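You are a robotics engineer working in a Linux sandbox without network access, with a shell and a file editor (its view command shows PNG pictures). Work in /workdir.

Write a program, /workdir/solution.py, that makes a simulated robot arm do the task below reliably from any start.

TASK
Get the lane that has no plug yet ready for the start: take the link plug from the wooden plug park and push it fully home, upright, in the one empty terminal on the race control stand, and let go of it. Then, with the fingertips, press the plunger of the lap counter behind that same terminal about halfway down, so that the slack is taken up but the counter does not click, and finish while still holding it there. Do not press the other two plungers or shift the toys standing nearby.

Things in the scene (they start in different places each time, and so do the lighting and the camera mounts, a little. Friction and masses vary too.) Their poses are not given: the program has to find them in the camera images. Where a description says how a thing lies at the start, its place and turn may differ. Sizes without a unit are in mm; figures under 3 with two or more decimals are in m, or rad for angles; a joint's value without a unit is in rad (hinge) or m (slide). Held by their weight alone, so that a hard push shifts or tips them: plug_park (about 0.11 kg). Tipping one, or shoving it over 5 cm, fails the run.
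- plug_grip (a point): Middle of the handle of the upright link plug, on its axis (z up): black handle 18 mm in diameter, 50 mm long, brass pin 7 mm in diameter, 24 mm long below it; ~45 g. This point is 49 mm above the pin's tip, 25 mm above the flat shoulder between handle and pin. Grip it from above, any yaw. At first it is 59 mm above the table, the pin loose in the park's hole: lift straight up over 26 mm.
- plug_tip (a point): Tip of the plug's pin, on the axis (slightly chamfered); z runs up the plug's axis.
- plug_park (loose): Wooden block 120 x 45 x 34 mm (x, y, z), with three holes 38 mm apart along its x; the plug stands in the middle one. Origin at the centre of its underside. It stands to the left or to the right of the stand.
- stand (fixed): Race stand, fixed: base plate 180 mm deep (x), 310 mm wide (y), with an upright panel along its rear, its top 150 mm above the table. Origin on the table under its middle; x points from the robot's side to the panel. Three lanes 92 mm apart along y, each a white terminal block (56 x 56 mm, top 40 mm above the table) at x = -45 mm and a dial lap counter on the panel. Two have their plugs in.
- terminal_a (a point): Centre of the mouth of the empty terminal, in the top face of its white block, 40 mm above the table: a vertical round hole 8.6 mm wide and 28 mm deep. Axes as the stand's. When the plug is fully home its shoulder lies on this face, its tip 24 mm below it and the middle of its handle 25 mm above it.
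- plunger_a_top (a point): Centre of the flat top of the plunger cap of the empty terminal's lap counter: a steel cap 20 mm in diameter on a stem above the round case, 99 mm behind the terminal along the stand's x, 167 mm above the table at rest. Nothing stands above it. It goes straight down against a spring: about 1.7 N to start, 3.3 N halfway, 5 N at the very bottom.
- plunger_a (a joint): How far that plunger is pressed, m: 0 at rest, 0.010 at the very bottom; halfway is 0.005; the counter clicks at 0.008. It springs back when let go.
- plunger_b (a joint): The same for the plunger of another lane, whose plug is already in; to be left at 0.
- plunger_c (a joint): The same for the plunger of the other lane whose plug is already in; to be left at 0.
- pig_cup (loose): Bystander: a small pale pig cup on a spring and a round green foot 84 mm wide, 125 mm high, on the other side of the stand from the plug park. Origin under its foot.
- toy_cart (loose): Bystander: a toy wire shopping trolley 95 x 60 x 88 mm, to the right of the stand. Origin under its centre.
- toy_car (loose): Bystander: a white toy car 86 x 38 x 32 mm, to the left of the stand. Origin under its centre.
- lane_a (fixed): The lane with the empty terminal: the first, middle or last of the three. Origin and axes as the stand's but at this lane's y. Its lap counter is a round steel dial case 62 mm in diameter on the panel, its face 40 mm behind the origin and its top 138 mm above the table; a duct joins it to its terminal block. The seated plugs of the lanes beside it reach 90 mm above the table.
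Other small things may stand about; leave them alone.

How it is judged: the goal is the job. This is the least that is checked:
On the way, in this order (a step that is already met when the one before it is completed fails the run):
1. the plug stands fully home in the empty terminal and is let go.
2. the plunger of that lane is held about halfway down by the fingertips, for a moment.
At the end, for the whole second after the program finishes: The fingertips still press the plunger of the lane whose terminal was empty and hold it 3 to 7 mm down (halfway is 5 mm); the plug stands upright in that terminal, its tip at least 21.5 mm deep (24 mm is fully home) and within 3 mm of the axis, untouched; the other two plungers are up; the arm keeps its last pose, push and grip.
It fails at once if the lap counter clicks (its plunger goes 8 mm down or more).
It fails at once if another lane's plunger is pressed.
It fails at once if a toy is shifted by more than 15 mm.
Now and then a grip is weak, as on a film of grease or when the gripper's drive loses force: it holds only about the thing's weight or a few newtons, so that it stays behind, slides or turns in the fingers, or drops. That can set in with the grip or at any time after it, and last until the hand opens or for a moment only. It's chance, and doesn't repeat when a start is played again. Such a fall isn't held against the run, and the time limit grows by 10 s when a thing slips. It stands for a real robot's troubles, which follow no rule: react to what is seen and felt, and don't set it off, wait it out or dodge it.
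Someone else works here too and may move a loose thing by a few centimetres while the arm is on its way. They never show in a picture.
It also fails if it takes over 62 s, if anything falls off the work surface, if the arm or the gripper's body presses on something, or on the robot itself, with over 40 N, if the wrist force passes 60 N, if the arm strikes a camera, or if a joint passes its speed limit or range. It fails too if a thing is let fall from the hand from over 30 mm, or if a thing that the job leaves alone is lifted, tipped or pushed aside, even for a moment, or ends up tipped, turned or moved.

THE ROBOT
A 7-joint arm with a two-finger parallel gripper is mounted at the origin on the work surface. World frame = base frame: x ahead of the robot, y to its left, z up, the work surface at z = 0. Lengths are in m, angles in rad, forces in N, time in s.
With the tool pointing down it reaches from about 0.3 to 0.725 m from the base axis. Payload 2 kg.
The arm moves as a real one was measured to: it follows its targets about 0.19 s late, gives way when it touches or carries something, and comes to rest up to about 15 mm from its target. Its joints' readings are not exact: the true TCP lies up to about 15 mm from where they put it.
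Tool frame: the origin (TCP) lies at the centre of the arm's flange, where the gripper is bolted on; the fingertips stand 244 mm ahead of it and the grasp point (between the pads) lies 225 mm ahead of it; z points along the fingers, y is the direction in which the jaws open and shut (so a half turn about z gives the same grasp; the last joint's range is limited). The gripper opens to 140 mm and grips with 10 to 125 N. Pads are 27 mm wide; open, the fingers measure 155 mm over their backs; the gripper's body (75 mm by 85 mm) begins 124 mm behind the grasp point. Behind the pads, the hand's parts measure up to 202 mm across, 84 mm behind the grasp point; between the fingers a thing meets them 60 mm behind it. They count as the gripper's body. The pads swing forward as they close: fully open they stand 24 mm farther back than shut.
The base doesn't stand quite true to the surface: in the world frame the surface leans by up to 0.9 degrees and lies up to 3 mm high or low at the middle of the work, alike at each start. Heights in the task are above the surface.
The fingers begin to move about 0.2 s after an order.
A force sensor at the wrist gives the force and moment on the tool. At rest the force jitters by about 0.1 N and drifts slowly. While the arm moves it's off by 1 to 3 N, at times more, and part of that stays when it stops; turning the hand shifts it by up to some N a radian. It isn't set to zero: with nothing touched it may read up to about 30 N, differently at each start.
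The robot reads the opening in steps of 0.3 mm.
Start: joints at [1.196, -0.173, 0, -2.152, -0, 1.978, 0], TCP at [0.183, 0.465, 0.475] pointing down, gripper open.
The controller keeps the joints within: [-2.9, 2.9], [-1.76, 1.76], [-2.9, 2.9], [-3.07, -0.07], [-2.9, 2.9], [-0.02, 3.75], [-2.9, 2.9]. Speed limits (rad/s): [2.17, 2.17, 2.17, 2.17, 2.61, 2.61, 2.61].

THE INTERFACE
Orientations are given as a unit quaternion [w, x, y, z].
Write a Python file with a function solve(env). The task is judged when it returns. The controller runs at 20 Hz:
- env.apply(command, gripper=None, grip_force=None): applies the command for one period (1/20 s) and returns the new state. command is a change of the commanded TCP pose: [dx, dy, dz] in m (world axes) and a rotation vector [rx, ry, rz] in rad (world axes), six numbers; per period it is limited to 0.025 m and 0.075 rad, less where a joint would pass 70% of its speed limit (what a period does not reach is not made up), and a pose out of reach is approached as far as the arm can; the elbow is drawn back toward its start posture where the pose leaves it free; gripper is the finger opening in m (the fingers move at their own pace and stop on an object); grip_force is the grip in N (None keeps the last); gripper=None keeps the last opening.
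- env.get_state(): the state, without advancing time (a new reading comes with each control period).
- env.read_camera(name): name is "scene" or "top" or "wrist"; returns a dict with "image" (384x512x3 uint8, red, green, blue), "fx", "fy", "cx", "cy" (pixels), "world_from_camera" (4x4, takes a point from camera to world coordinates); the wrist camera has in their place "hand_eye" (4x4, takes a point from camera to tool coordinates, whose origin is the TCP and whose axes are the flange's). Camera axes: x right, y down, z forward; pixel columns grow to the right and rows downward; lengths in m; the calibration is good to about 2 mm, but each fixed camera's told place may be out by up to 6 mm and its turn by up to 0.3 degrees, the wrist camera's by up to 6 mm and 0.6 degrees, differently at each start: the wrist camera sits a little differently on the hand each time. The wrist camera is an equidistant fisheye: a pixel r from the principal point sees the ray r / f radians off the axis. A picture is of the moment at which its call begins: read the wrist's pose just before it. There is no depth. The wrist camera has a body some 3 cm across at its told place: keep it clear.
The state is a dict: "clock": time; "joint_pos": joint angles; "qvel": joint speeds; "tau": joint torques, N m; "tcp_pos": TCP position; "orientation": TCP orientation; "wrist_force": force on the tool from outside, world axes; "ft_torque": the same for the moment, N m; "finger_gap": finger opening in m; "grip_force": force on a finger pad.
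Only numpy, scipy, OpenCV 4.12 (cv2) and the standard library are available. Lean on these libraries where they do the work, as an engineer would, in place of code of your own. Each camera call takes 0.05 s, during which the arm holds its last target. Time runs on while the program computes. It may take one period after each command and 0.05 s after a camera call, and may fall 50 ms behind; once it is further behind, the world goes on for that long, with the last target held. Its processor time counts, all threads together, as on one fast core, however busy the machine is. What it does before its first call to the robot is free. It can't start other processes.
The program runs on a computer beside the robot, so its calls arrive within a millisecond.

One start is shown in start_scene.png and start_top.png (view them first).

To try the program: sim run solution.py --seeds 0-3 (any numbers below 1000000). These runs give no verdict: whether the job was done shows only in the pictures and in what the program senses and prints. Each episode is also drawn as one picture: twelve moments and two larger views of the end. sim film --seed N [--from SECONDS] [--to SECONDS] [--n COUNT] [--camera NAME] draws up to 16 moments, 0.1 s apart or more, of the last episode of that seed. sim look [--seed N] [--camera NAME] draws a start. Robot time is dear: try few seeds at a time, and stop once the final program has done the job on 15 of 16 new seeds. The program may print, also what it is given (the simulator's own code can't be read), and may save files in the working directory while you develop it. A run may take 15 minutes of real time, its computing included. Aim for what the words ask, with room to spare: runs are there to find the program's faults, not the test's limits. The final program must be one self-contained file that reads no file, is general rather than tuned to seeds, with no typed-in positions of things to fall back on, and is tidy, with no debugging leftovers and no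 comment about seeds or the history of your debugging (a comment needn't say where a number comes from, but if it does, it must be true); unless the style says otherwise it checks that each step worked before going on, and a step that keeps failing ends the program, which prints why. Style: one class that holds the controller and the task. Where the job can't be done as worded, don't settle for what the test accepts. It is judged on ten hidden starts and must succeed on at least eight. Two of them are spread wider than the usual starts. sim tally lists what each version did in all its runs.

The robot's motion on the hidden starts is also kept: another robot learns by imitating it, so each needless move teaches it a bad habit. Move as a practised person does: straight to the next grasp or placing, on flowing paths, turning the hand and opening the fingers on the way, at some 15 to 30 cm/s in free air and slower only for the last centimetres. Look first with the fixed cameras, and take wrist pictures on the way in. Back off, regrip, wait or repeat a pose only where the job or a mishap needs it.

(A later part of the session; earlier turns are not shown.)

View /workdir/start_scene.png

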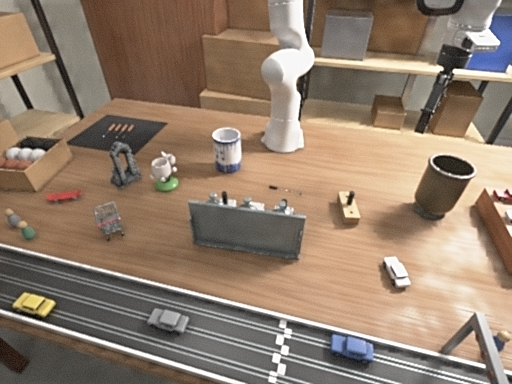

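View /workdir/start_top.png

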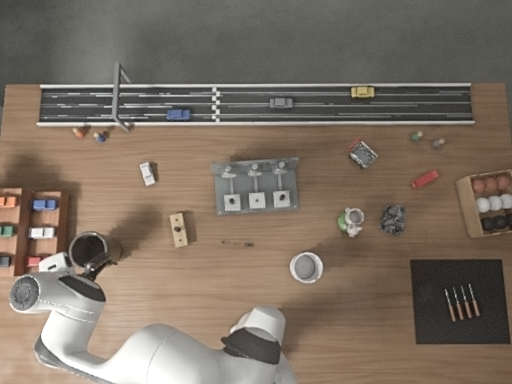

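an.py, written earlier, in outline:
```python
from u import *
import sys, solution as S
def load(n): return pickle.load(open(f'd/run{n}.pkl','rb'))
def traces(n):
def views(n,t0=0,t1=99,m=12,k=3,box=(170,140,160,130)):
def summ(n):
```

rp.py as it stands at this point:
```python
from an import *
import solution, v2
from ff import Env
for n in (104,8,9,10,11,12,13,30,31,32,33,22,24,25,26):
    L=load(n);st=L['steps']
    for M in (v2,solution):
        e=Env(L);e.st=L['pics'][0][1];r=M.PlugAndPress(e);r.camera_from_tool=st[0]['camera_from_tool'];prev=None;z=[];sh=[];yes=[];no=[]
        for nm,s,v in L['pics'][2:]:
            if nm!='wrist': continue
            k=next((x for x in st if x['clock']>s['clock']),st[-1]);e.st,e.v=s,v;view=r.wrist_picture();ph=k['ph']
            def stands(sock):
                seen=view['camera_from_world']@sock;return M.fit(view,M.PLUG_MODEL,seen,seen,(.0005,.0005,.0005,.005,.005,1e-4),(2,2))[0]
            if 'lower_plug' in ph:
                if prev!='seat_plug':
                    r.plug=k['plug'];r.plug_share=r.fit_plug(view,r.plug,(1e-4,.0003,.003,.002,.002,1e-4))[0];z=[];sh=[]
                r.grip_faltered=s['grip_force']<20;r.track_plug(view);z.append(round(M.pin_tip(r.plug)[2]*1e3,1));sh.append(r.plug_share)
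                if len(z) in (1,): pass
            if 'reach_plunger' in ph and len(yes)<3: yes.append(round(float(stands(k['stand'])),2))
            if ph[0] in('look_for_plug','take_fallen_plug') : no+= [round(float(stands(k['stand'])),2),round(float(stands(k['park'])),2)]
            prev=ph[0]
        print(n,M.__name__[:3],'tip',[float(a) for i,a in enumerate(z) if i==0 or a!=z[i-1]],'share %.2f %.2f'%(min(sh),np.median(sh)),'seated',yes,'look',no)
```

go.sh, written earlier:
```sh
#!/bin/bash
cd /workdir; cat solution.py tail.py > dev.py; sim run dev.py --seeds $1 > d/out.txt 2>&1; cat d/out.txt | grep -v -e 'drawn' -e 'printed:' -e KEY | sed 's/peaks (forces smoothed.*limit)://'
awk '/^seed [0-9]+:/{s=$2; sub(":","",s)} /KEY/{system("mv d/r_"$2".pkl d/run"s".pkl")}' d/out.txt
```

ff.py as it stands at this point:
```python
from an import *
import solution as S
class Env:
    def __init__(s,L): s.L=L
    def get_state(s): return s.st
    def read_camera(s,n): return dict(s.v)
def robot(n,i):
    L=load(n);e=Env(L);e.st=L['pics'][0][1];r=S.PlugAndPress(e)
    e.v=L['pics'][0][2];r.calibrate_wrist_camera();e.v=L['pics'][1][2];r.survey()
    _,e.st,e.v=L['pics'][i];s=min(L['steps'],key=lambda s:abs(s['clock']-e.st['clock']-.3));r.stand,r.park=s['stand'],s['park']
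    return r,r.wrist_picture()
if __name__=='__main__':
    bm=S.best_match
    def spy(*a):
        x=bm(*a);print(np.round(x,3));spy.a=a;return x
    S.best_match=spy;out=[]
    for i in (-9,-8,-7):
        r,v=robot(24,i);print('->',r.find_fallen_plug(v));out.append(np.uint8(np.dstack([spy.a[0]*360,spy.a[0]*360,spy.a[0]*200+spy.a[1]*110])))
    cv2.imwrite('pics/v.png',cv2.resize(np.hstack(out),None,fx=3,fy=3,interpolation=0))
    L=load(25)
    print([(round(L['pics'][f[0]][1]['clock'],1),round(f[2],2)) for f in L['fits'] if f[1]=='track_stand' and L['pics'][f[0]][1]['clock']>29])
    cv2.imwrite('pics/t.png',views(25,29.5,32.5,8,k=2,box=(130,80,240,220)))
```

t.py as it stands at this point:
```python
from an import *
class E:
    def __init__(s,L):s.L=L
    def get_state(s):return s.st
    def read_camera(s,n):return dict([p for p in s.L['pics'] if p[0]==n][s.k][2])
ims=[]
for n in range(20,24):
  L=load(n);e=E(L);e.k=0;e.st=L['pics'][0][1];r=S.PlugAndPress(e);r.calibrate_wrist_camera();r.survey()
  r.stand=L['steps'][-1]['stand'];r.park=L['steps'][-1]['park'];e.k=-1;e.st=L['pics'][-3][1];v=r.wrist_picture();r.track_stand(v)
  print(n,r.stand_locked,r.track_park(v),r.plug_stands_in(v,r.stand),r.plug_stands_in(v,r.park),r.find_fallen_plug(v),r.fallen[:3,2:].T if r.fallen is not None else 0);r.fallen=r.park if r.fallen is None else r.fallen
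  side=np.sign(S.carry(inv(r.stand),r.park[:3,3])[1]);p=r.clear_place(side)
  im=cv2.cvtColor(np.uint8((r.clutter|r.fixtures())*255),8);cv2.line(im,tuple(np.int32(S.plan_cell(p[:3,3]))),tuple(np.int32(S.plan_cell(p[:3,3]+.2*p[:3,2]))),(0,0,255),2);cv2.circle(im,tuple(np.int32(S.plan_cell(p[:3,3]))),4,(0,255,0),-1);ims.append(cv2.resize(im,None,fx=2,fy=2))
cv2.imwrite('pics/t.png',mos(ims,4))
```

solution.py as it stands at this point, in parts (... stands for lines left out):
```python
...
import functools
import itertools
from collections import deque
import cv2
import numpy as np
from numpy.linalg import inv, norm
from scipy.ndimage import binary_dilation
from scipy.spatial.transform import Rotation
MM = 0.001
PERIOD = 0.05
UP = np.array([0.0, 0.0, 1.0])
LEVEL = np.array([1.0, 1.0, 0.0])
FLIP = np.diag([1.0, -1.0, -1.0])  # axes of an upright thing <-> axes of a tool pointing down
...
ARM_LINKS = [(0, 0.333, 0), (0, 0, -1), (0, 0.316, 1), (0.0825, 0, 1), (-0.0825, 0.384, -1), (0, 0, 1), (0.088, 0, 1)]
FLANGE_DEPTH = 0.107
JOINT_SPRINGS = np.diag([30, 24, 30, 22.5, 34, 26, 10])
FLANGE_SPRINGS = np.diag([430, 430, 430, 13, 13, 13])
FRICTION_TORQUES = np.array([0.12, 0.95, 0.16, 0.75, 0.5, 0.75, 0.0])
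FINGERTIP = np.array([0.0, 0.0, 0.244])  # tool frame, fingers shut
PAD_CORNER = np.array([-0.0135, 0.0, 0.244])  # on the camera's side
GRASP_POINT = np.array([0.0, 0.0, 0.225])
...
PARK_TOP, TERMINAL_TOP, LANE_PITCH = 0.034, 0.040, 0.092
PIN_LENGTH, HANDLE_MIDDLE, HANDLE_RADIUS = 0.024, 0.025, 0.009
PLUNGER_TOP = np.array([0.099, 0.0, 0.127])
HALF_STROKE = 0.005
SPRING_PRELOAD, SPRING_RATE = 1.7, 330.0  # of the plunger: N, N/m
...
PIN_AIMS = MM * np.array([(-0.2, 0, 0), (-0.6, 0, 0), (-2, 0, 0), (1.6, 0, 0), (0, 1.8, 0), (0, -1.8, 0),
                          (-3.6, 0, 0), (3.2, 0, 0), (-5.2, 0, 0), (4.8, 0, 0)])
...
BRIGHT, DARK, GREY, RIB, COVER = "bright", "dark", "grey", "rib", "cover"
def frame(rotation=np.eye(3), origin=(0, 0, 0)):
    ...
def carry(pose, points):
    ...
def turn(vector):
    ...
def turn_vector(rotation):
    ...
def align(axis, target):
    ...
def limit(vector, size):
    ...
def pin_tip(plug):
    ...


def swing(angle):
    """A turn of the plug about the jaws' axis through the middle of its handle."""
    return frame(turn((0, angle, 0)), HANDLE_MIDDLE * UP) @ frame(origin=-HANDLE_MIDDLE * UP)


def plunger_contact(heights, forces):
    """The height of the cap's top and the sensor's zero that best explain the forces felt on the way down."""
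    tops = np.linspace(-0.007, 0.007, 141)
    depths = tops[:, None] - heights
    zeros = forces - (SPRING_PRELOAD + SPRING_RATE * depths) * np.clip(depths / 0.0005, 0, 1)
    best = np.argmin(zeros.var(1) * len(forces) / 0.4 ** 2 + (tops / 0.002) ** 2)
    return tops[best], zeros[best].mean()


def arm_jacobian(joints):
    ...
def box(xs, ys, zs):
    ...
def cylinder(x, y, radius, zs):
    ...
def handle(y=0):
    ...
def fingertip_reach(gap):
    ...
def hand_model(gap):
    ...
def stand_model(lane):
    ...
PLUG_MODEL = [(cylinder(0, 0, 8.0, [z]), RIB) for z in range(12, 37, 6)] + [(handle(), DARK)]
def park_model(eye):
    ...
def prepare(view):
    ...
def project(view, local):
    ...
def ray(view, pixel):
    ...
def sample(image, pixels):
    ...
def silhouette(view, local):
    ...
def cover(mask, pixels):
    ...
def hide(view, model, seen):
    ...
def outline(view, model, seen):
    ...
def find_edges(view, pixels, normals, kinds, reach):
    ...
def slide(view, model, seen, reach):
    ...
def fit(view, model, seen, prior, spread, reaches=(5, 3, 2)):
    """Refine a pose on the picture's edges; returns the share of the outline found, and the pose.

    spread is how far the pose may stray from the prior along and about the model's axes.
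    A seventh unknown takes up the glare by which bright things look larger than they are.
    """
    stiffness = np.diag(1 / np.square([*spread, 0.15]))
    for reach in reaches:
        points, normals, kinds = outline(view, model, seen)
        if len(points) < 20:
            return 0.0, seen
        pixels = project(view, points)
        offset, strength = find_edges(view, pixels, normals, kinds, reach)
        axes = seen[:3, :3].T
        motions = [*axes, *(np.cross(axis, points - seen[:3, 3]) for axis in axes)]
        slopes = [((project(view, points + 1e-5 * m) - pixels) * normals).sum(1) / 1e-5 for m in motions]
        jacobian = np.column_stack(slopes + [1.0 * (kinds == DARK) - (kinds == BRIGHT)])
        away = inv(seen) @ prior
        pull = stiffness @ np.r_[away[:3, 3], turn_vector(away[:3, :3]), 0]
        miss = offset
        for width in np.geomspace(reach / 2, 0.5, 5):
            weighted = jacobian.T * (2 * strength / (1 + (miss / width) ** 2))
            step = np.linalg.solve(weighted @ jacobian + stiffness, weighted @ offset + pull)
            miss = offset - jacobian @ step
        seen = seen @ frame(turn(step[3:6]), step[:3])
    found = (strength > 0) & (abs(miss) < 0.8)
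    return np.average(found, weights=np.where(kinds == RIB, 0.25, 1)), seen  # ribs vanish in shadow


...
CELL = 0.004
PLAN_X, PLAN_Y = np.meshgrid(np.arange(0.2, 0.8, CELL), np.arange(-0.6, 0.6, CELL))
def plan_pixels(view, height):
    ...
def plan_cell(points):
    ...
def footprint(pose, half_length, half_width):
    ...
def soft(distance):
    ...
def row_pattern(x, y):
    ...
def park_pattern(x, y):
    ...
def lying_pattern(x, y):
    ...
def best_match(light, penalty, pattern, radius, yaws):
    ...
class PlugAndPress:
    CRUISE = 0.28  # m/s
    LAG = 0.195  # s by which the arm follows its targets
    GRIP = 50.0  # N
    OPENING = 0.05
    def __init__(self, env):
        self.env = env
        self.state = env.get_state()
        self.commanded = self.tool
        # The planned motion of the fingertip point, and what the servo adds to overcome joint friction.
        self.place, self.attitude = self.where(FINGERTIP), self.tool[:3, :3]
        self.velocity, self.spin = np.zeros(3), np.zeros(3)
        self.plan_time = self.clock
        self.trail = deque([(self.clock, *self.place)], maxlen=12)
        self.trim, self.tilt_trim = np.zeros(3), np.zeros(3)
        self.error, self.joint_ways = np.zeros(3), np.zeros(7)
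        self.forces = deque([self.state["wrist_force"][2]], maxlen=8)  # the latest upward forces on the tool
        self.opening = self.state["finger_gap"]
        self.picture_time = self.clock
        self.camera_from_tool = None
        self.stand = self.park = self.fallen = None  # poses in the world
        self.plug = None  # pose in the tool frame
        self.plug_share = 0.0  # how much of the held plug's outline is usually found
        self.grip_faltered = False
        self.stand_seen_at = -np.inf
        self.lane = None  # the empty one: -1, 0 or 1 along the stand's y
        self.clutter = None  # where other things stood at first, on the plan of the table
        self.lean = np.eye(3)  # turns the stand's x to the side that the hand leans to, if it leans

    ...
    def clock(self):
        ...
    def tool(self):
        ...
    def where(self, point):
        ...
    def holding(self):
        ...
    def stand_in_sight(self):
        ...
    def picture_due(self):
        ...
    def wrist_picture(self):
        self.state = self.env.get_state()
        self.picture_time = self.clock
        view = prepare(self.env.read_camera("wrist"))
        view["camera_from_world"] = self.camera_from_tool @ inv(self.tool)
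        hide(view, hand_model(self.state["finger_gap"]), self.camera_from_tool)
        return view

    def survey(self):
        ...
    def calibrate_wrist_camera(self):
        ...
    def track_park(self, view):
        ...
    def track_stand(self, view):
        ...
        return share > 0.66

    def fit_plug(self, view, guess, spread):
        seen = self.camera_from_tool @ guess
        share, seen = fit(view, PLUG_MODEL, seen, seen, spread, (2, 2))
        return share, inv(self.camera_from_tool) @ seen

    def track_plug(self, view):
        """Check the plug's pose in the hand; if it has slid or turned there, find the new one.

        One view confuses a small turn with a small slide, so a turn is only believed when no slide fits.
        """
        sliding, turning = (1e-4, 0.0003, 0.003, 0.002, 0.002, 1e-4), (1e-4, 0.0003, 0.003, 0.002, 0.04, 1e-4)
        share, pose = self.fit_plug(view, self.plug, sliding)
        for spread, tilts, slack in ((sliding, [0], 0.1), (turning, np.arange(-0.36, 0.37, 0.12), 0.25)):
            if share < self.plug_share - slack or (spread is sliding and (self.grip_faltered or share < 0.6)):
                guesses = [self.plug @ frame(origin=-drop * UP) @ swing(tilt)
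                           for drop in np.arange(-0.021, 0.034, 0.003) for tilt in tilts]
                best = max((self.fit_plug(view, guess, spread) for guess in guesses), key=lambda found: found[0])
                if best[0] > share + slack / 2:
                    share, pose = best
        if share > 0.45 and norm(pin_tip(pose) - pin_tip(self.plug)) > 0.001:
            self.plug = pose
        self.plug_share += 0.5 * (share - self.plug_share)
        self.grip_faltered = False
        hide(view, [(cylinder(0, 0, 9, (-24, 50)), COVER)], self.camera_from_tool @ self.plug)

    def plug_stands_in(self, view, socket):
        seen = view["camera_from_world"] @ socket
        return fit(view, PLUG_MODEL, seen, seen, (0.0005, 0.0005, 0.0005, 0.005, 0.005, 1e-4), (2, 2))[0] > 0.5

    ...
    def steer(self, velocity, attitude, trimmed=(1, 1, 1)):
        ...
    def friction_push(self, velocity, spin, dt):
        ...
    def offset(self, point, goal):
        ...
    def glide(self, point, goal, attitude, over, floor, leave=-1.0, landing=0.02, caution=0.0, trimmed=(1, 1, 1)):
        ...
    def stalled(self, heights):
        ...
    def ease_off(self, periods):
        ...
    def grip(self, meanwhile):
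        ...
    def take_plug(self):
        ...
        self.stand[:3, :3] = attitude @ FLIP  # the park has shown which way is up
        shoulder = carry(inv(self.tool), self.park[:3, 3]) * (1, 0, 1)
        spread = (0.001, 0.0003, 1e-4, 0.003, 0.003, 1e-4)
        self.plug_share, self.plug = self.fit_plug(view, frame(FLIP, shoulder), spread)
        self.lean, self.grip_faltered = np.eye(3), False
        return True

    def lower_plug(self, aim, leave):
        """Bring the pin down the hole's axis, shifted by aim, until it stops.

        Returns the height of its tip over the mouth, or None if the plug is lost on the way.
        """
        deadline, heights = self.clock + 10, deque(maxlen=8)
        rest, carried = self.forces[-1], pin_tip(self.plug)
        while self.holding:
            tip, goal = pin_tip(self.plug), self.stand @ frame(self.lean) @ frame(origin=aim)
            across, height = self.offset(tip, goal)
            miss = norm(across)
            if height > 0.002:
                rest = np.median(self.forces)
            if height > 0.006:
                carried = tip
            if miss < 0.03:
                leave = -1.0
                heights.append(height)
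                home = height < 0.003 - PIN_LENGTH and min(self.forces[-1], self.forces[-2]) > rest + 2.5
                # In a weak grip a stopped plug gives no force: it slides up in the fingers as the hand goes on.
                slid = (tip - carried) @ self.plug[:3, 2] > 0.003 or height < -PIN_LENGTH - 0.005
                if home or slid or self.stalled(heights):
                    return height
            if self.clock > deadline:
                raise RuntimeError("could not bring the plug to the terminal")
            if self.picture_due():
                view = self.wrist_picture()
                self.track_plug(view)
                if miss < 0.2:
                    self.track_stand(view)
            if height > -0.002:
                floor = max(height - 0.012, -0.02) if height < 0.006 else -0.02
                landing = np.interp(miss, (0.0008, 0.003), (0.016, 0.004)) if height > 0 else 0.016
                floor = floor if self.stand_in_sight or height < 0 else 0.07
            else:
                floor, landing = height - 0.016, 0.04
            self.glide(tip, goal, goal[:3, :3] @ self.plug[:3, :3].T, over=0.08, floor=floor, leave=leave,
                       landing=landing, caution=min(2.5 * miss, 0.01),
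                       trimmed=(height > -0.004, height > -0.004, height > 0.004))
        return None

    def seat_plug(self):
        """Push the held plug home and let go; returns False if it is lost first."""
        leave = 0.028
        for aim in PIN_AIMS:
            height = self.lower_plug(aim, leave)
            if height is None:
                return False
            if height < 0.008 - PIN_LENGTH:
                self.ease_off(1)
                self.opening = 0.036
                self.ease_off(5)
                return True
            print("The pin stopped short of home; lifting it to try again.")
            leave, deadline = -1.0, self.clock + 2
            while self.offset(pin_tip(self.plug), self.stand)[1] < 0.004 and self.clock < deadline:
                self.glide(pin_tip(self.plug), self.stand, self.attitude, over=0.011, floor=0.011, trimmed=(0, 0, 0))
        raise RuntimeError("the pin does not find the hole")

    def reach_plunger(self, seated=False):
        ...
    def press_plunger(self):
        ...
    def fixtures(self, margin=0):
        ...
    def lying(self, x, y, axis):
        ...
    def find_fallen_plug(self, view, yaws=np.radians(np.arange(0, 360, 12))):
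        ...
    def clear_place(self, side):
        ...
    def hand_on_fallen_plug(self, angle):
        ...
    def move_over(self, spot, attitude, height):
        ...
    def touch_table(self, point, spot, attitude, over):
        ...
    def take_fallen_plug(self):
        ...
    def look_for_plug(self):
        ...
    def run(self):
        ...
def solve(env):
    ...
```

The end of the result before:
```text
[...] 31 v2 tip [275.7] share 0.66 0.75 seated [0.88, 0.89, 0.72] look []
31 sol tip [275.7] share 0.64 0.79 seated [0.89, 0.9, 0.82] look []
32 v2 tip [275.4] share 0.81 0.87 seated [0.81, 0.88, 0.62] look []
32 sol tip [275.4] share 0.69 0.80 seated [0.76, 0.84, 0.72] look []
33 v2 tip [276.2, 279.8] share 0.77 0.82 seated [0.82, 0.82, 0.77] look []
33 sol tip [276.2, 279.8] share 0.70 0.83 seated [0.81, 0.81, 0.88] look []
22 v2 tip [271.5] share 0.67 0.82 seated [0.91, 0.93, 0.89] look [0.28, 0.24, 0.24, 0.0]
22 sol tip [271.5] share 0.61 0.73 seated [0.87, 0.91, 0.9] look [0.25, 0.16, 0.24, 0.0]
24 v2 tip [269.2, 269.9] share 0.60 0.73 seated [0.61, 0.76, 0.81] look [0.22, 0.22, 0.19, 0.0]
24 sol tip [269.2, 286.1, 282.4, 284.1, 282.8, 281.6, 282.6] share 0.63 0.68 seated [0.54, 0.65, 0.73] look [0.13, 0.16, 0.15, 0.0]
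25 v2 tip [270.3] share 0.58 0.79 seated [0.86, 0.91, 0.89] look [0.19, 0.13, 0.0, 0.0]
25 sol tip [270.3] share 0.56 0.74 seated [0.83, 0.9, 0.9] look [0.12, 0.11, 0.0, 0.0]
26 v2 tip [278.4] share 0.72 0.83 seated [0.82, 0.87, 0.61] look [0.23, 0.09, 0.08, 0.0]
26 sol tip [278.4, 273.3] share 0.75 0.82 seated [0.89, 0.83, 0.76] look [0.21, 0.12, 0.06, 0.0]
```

```bash
cd /workdir && cat > rp2.py <<'E'
from an import *
from ff import Env
out=[]
for n in (24,26):
    L=load(n);st=L['steps'];M=S
    e=Env(L);e.st=L['pics'][0][1];r=M.PlugAndPress(e);r.camera_from_tool=st[0]['camera_from_tool'];prev=None;last=0
    for nm,s,v in L['pics'][2:]:
        if nm!='wrist' or s['clock']<12: continue
        k=next((x for x in st if x['clock']>s['clock']),st[-1]);e.st,e.v=s,v;view=r.wrist_picture();ph=k['ph']
        if 'lower_plug' in ph:
            if prev!='seat_plug': r.plug=k['plug'];r.plug_share=r.fit_plug(view,r.plug,(1e-4,.0003,.003,.002,.002,1e-4))[0]
            old=r.plug;sh0=r.fit_plug(view,old,(1e-4,.0003,.003,.002,.002,1e-4))[0];hid=view['hidden'].copy();ps=r.plug_share;r.track_plug(view);view['hidden']=hid;z=M.pin_tip(r.plug)[2]*1e3
            if z!=last:
                im=cv2.resize(np.uint8(255*(v['image'][160:290,200:300,::-1]/255)**.6),None,fx=4,fy=4,interpolation=cv2.INTER_CUBIC)
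                for P,c in ((old,(0,0,255)),(r.plug,(0,255,0))):
                    for q in S.project(view,S.outline(view,S.PLUG_MODEL,r.camera_from_tool@P)[0]): cv2.circle(im,tuple(np.int32(((q-(200,160)+.5)*4-.5)*16)),14,c,-1,cv2.LINE_AA,4)
                cv2.putText(im,'%d %.1f z%.0f %.2f %.2f (%.2f)'%(n,s['clock'],z,sh0,r.fit_plug(view,r.plug,(1e-4,.0003,.003,.002,.002,1e-4))[0],ps),(3,14),0,.55,(255,0,0),2);out.append(im)
            last=z
        prev=ph[0]
cv2.imwrite('pics/v.png',mos(out[:10],5))
E
python3 rp2.py
```

View /workdir/pics/v.png

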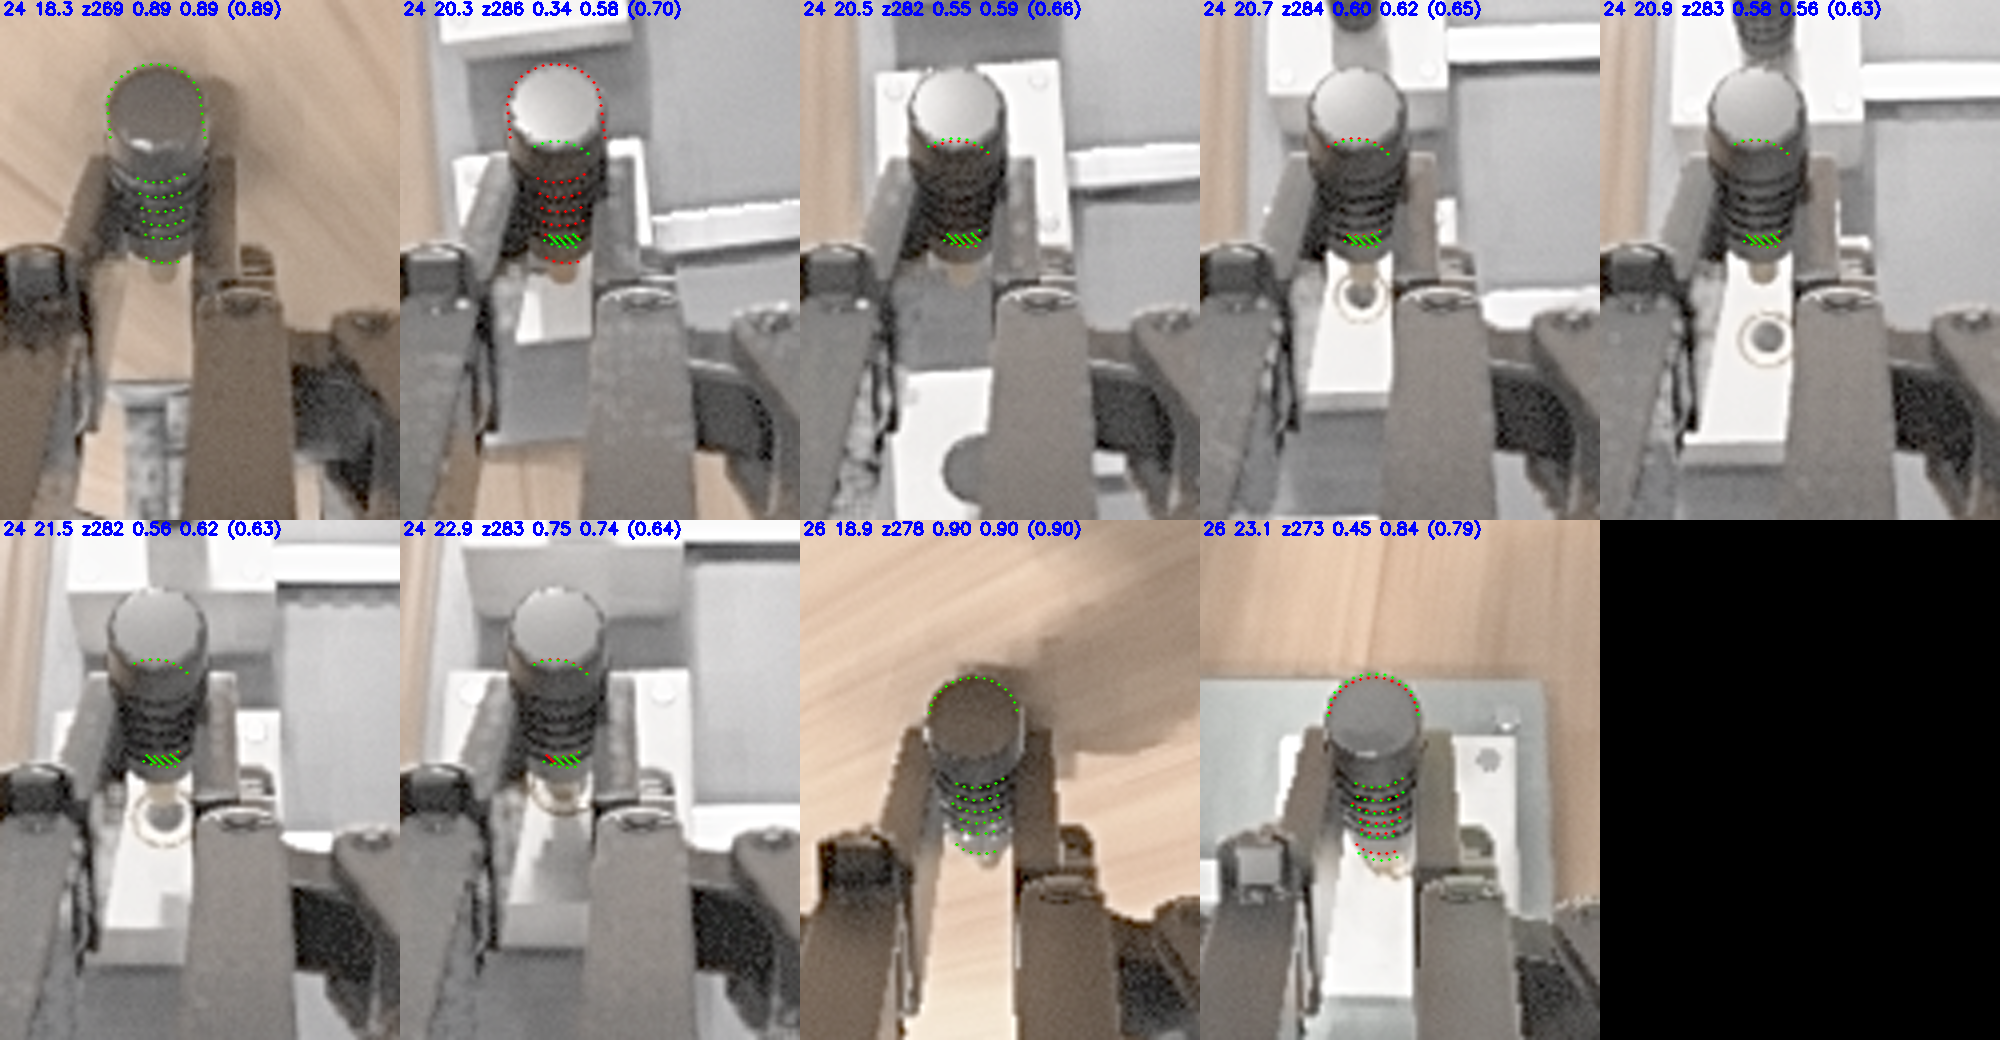

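```bash
cd /workdir && sed -i 's/np.where(kinds == RIB, 0.25, 1)), seen  # ribs vanish in shadow/np.where(kinds == RIB, 0.5, 1)), seen  # ribs may vanish in shadow/' solution.py && python3 rp.py | grep sol
```

```text
104 sol tip [276.1, 273.5, 271.3] share 0.47 0.50 seated [] look []
8 sol tip [275.5] share 0.82 0.88 seated [0.81, 0.81, 0.83] look []
9 sol tip [276.8] share 0.59 0.71 seated [0.78, 0.76, 0.76] look []
10 sol tip [277.3] share 0.81 0.90 seated [0.85, 0.93, 0.76] look []
11 sol tip [275.9] share 0.79 0.91 seated [0.88, 0.92, 0.84] look []
12 sol tip [277.2] share 0.78 0.90 seated [0.87, 0.66, 0.76] look []
13 sol tip [275.5] share 0.76 0.85 seated [0.92, 0.91, 0.89] look []
30 sol tip [276.0] share 0.75 0.88 seated [0.77, 0.77, 0.83] look []
31 sol tip [275.7] share 0.65 0.77 seated [0.89, 0.9, 0.78] look []
32 sol tip [275.4] share 0.75 0.84 seated [0.78, 0.85, 0.68] look []
33 sol tip [276.2, 279.8] share 0.73 0.82 seated [0.81, 0.81, 0.83] look []
22 sol tip [271.5] share 0.63 0.77 seated [0.88, 0.92, 0.89] look [0.26, 0.19, 0.24, 0.0]
24 sol tip [269.2, 286.1, 282.4, 285.3, 283.9, 280.8, 282.3, 283.4] share 0.62 0.67 seated [0.57, 0.7, 0.76] look [0.17, 0.18, 0.17, 0.0]
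25 sol tip [270.3] share 0.60 0.77 seated [0.84, 0.91, 0.9] look [0.15, 0.12, 0.0, 0.0]
26 sol tip [278.4] share 0.67 0.82 seated [0.86, 0.85, 0.7] look [0.22, 0.11, 0.07, 0.0]
```

```bash
cd /workdir && python3 - <<'E'
s=open('solution.py').read()
a=s.index("    def track_plug(self, view):");b=s.index("        if share > 0.45 and norm(pin_tip")
s=s[:a]+'''    def search_plug(self, view, tilts, spread):
        guesses = [self.plug @ frame(origin=-drop * UP) @ swing(tilt)
                   for drop in np.arange(-0.021, 0.034, 0.003) for tilt in tilts]
        return max((self.fit_plug(view, guess, spread) for guess in guesses), key=lambda found: found[0])

    def track_plug(self, view):
        """Check the plug's pose in the hand; if it has slid or turned there, find the new one.

        One view confuses a small turn with a small slide, so a turn is only believed
        when no slide fits and the turned plug fits about as well as the plug did before.
        """
        sliding, turning = (1e-4, 0.0003, 0.003, 0.002, 0.002, 1e-4), (1e-4, 0.0003, 0.003, 0.002, 0.04, 1e-4)
        share, pose = self.fit_plug(view, self.plug, sliding)
        if self.grip_faltered or share < max(self.plug_share - 0.1, 0.6):
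            slid = self.search_plug(view, [0], sliding)
            if slid[0] > share + 0.05:
                share, pose = slid
        if share < self.plug_share - 0.25:
            turned = self.search_plug(view, np.arange(-0.36, 0.37, 0.12), turning)
            if turned[0] > self.plug_share - 0.1:
                share, pose = turned
'''+s[b:]
s=s.replace("if share > 0.45 and norm(pin_tip","if share > 0.42 and norm(pin_tip").replace("1e-4), (2, 2))[0] > 0.5","1e-4), (2, 2))[0] > 0.42")
open('solution.py','w').write(s)
E
python3 rp.py | grep sol; ./go.sh 104;  python3 -c "
from an import *
summ(104);cv2.imwrite('pics/t.png',traces(104))"
```

View /workdir/pics/t.png

```text
104 sol tip [276.1, 273.5, 271.3] share 0.47 0.50 seated [] look []
8 sol tip [275.5] share 0.82 0.88 seated [0.81, 0.81, 0.83] look []
9 sol tip [276.8] share 0.59 0.71 seated [0.78, 0.76, 0.76] look []
10 sol tip [277.3] share 0.81 0.90 seated [0.85, 0.93, 0.76] look []
11 sol tip [275.9] share 0.79 0.91 seated [0.88, 0.92, 0.84] look []
12 sol tip [277.2] share 0.78 0.90 seated [0.87, 0.66, 0.76] look []
13 sol tip [275.5] share 0.76 0.85 seated [0.92, 0.91, 0.89] look []
30 sol tip [276.0] share 0.75 0.88 seated [0.77, 0.77, 0.83] look []
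31 sol tip [275.7] share 0.65 0.77 seated [0.89, 0.9, 0.78] look []
32 sol tip [275.4] share 0.75 0.84 seated [0.78, 0.85, 0.68] look []
33 sol tip [276.2, 279.8] share 0.73 0.82 seated [0.81, 0.81, 0.83] look []
22 sol tip [271.5] share 0.63 0.77 seated [0.88, 0.92, 0.89] look [0.26, 0.19, 0.24, 0.0]
24 sol tip [269.2, 286.1, 282.4, 285.3, 283.9, 280.8, 282.3, 283.4] share 0.62 0.67 seated [0.57, 0.7, 0.76] look [0.17, 0.18, 0.17, 0.0]
25 sol tip [270.3] share 0.60 0.77 seated [0.84, 0.91, 0.9] look [0.15, 0.12, 0.0, 0.0]
26 sol tip [278.4] share 0.67 0.82 seated [0.86, 0.85, 0.7] look [0.22, 0.11, 0.07, 0.0]
seed 104: ran (13.36 s, 0.26 s of it while the program computed)
   {'wrist_N': 10.7, 'joint_speed': 0.4}
    Plug seated; plunger 4.8 mm down against 2.9 N
1 run
104 T=11.8 entry [-0.24  0.15] rimF 1.2 home [ -0.08   0.7  -22.61] plugz 251.8..251.8 gripF 49 parkshift 16 _park 0.73/0.89 stand 0.85/0.94 ds_in 0.71/0.71 pl [-0.1  0.4 -3.9] min -3.9
```

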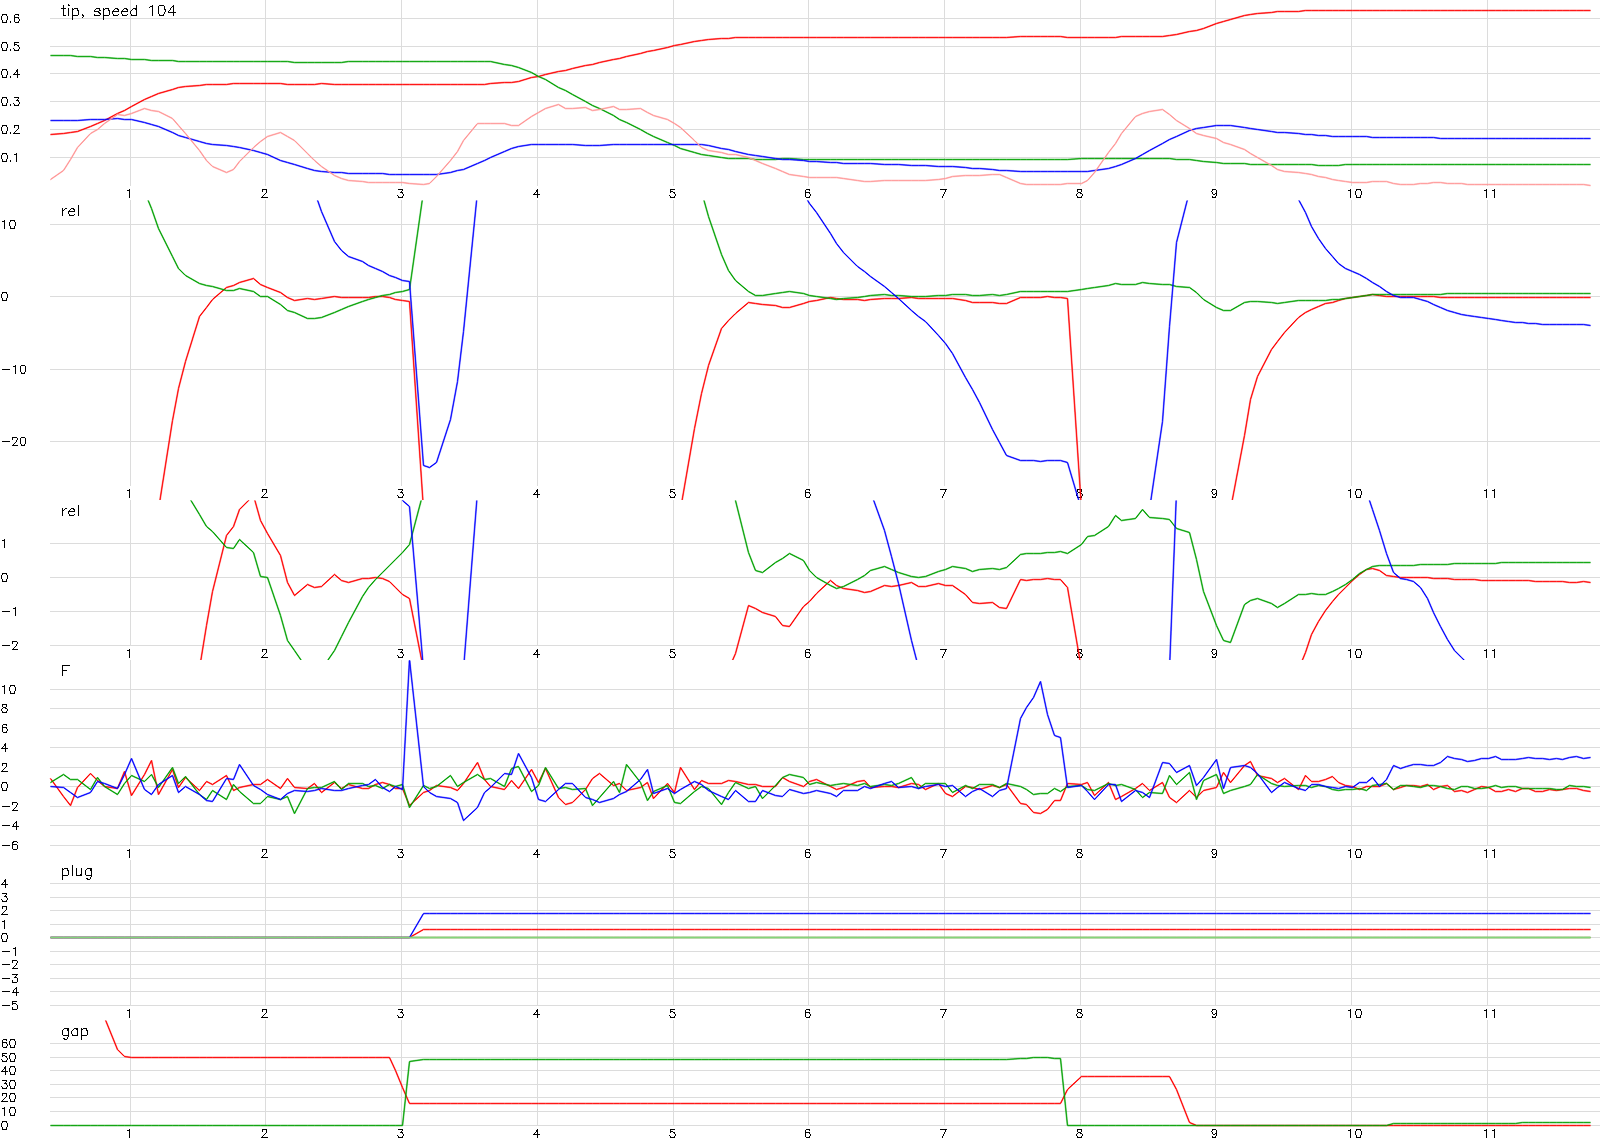

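```bash
cd /workdir && python3 - <<'E'
s=open('solution.py').read()
def rep(a,b):
    global s
    assert s.count(a)==1,a
    s=s.replace(a,b)
rep('''        return max((self.fit_plug(view, guess, spread) for guess in guesses), key=lambda found: found[0])
''','''        fits = [self.fit_plug(view, guess, spread) for guess in guesses]
        return max(((share * (not end_on(self.camera_from_tool @ pose)), pose) for share, pose in fits),
                   key=lambda found: found[0])
''')
rep('''def plunger_contact(''','''def end_on(seen):
    """Whether a camera looks so nearly along the plug that all its ribs would match one dark line."""
    sight = carry(seen, HANDLE_MIDDLE * UP)
    return norm(np.cross(sight, seen[:3, 2])) < 0.2 * norm(sight)


def plunger_contact(''')
open('solution.py','w').write(s)
E
python3 rp.py | grep sol; python3 -c "
from an import *
for n in (30,24):
    s=[s for s in load(n)['steps'] if 'lower_plug' in s['ph']][-1];seen=s['camera_from_tool']@s['plug'];g=S.carry(seen,.025*S.UP);print(np.linalg.norm(np.cross(g,seen[:3,2]))/np.linalg.norm(g))"
```

```text
104 sol tip [275.8] share 0.43 0.50 seated [0.72, 0.77, 0.73] look []
8 sol tip [275.5] share 0.82 0.88 seated [0.81, 0.81, 0.83] look []
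9 sol tip [276.8] share 0.59 0.71 seated [0.78, 0.76, 0.76] look []
10 sol tip [277.3] share 0.81 0.90 seated [0.85, 0.93, 0.76] look []
11 sol tip [275.9] share 0.79 0.91 seated [0.88, 0.92, 0.84] look []
12 sol tip [277.2] share 0.78 0.90 seated [0.87, 0.66, 0.76] look []
13 sol tip [275.5] share 0.76 0.85 seated [0.92, 0.91, 0.89] look []
30 sol tip [276.0] share 0.75 0.88 seated [0.77, 0.77, 0.83] look []
31 sol tip [275.7] share 0.65 0.77 seated [0.89, 0.9, 0.78] look []
32 sol tip [275.4] share 0.75 0.84 seated [0.78, 0.85, 0.68] look []
33 sol tip [276.2, 279.8] share 0.73 0.82 seated [0.81, 0.81, 0.83] look []
22 sol tip [271.5] share 0.63 0.77 seated [0.88, 0.92, 0.89] look [0.26, 0.19, 0.24, 0.0]
24 sol tip [269.2, 269.9] share 0.54 0.68 seated [0.57, 0.7, 0.76] look [0.17, 0.18, 0.17, 0.0]
25 sol tip [270.3] share 0.60 0.77 seated [0.84, 0.91, 0.9] look [0.15, 0.12, 0.0, 0.0]
26 sol tip [278.4] share 0.67 0.82 seated [0.86, 0.85, 0.7] look [0.22, 0.11, 0.07, 0.0]
0.3879930162730482
0.46831117375029163
```

```bash
cd /workdir && cat > loose.py <<'E'

_ap=_Env.apply
def _loose(s,c,**k):
    r=s.r
    if r.plug is not None and r.opening==0 and r.holding:
        a,h=r.offset(pin_tip(r.plug),r.stand)
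        if norm(a)<.004 and h<-.012: s.loose=True
        if getattr(s,'loose',0): k['gripper']=.019
    return _ap(s,c,**k)
_Env.apply=_loose
E
./go.sh 104,34 loose.py;  python3 -c "
from an import *
summ(104);summ(34);cv2.imwrite('pics/t.png',traces(104))"
```

View /workdir/pics/t.png

```text
seed 104: ran (13.14 s, 0.34 s of it while the program computed)
   {'wrist_N': 3.52, 'joint_speed': 0.4}
    Plug seated; plunger 4.8 mm down against 3.0 N
seed 34: ran (16.01 s, 0.26 s of it while the program computed)
   {'wrist_N': 10.79, 'joint_speed': 0.31}
    Plug seated; plunger 4.9 mm down against 3.1 N
2 run
104 T=11.4 entry [-0.31 -0.45] rimF 1.4 home [ -0.47   0.46 -29.39] plugz 252.2..260.0 gripF 0 parkshift 16 _park 0.69/0.89 stand 0.85/0.94 ds_in 0.70/0.70 pl [-0.2  0.5 -4.3] min -4.3
34 T=14.4 entry [-0.1  -0.22] rimF 2.4 home [  0.93  -0.13 -26.19] plugz 249.6..248.0 gripF 0 parkshift 4 _park 0.84/0.90 stand 0.85/0.91 ds_in 0.74/0.74 pl [-0.1 -0.4 -4.7] min -4.7
```

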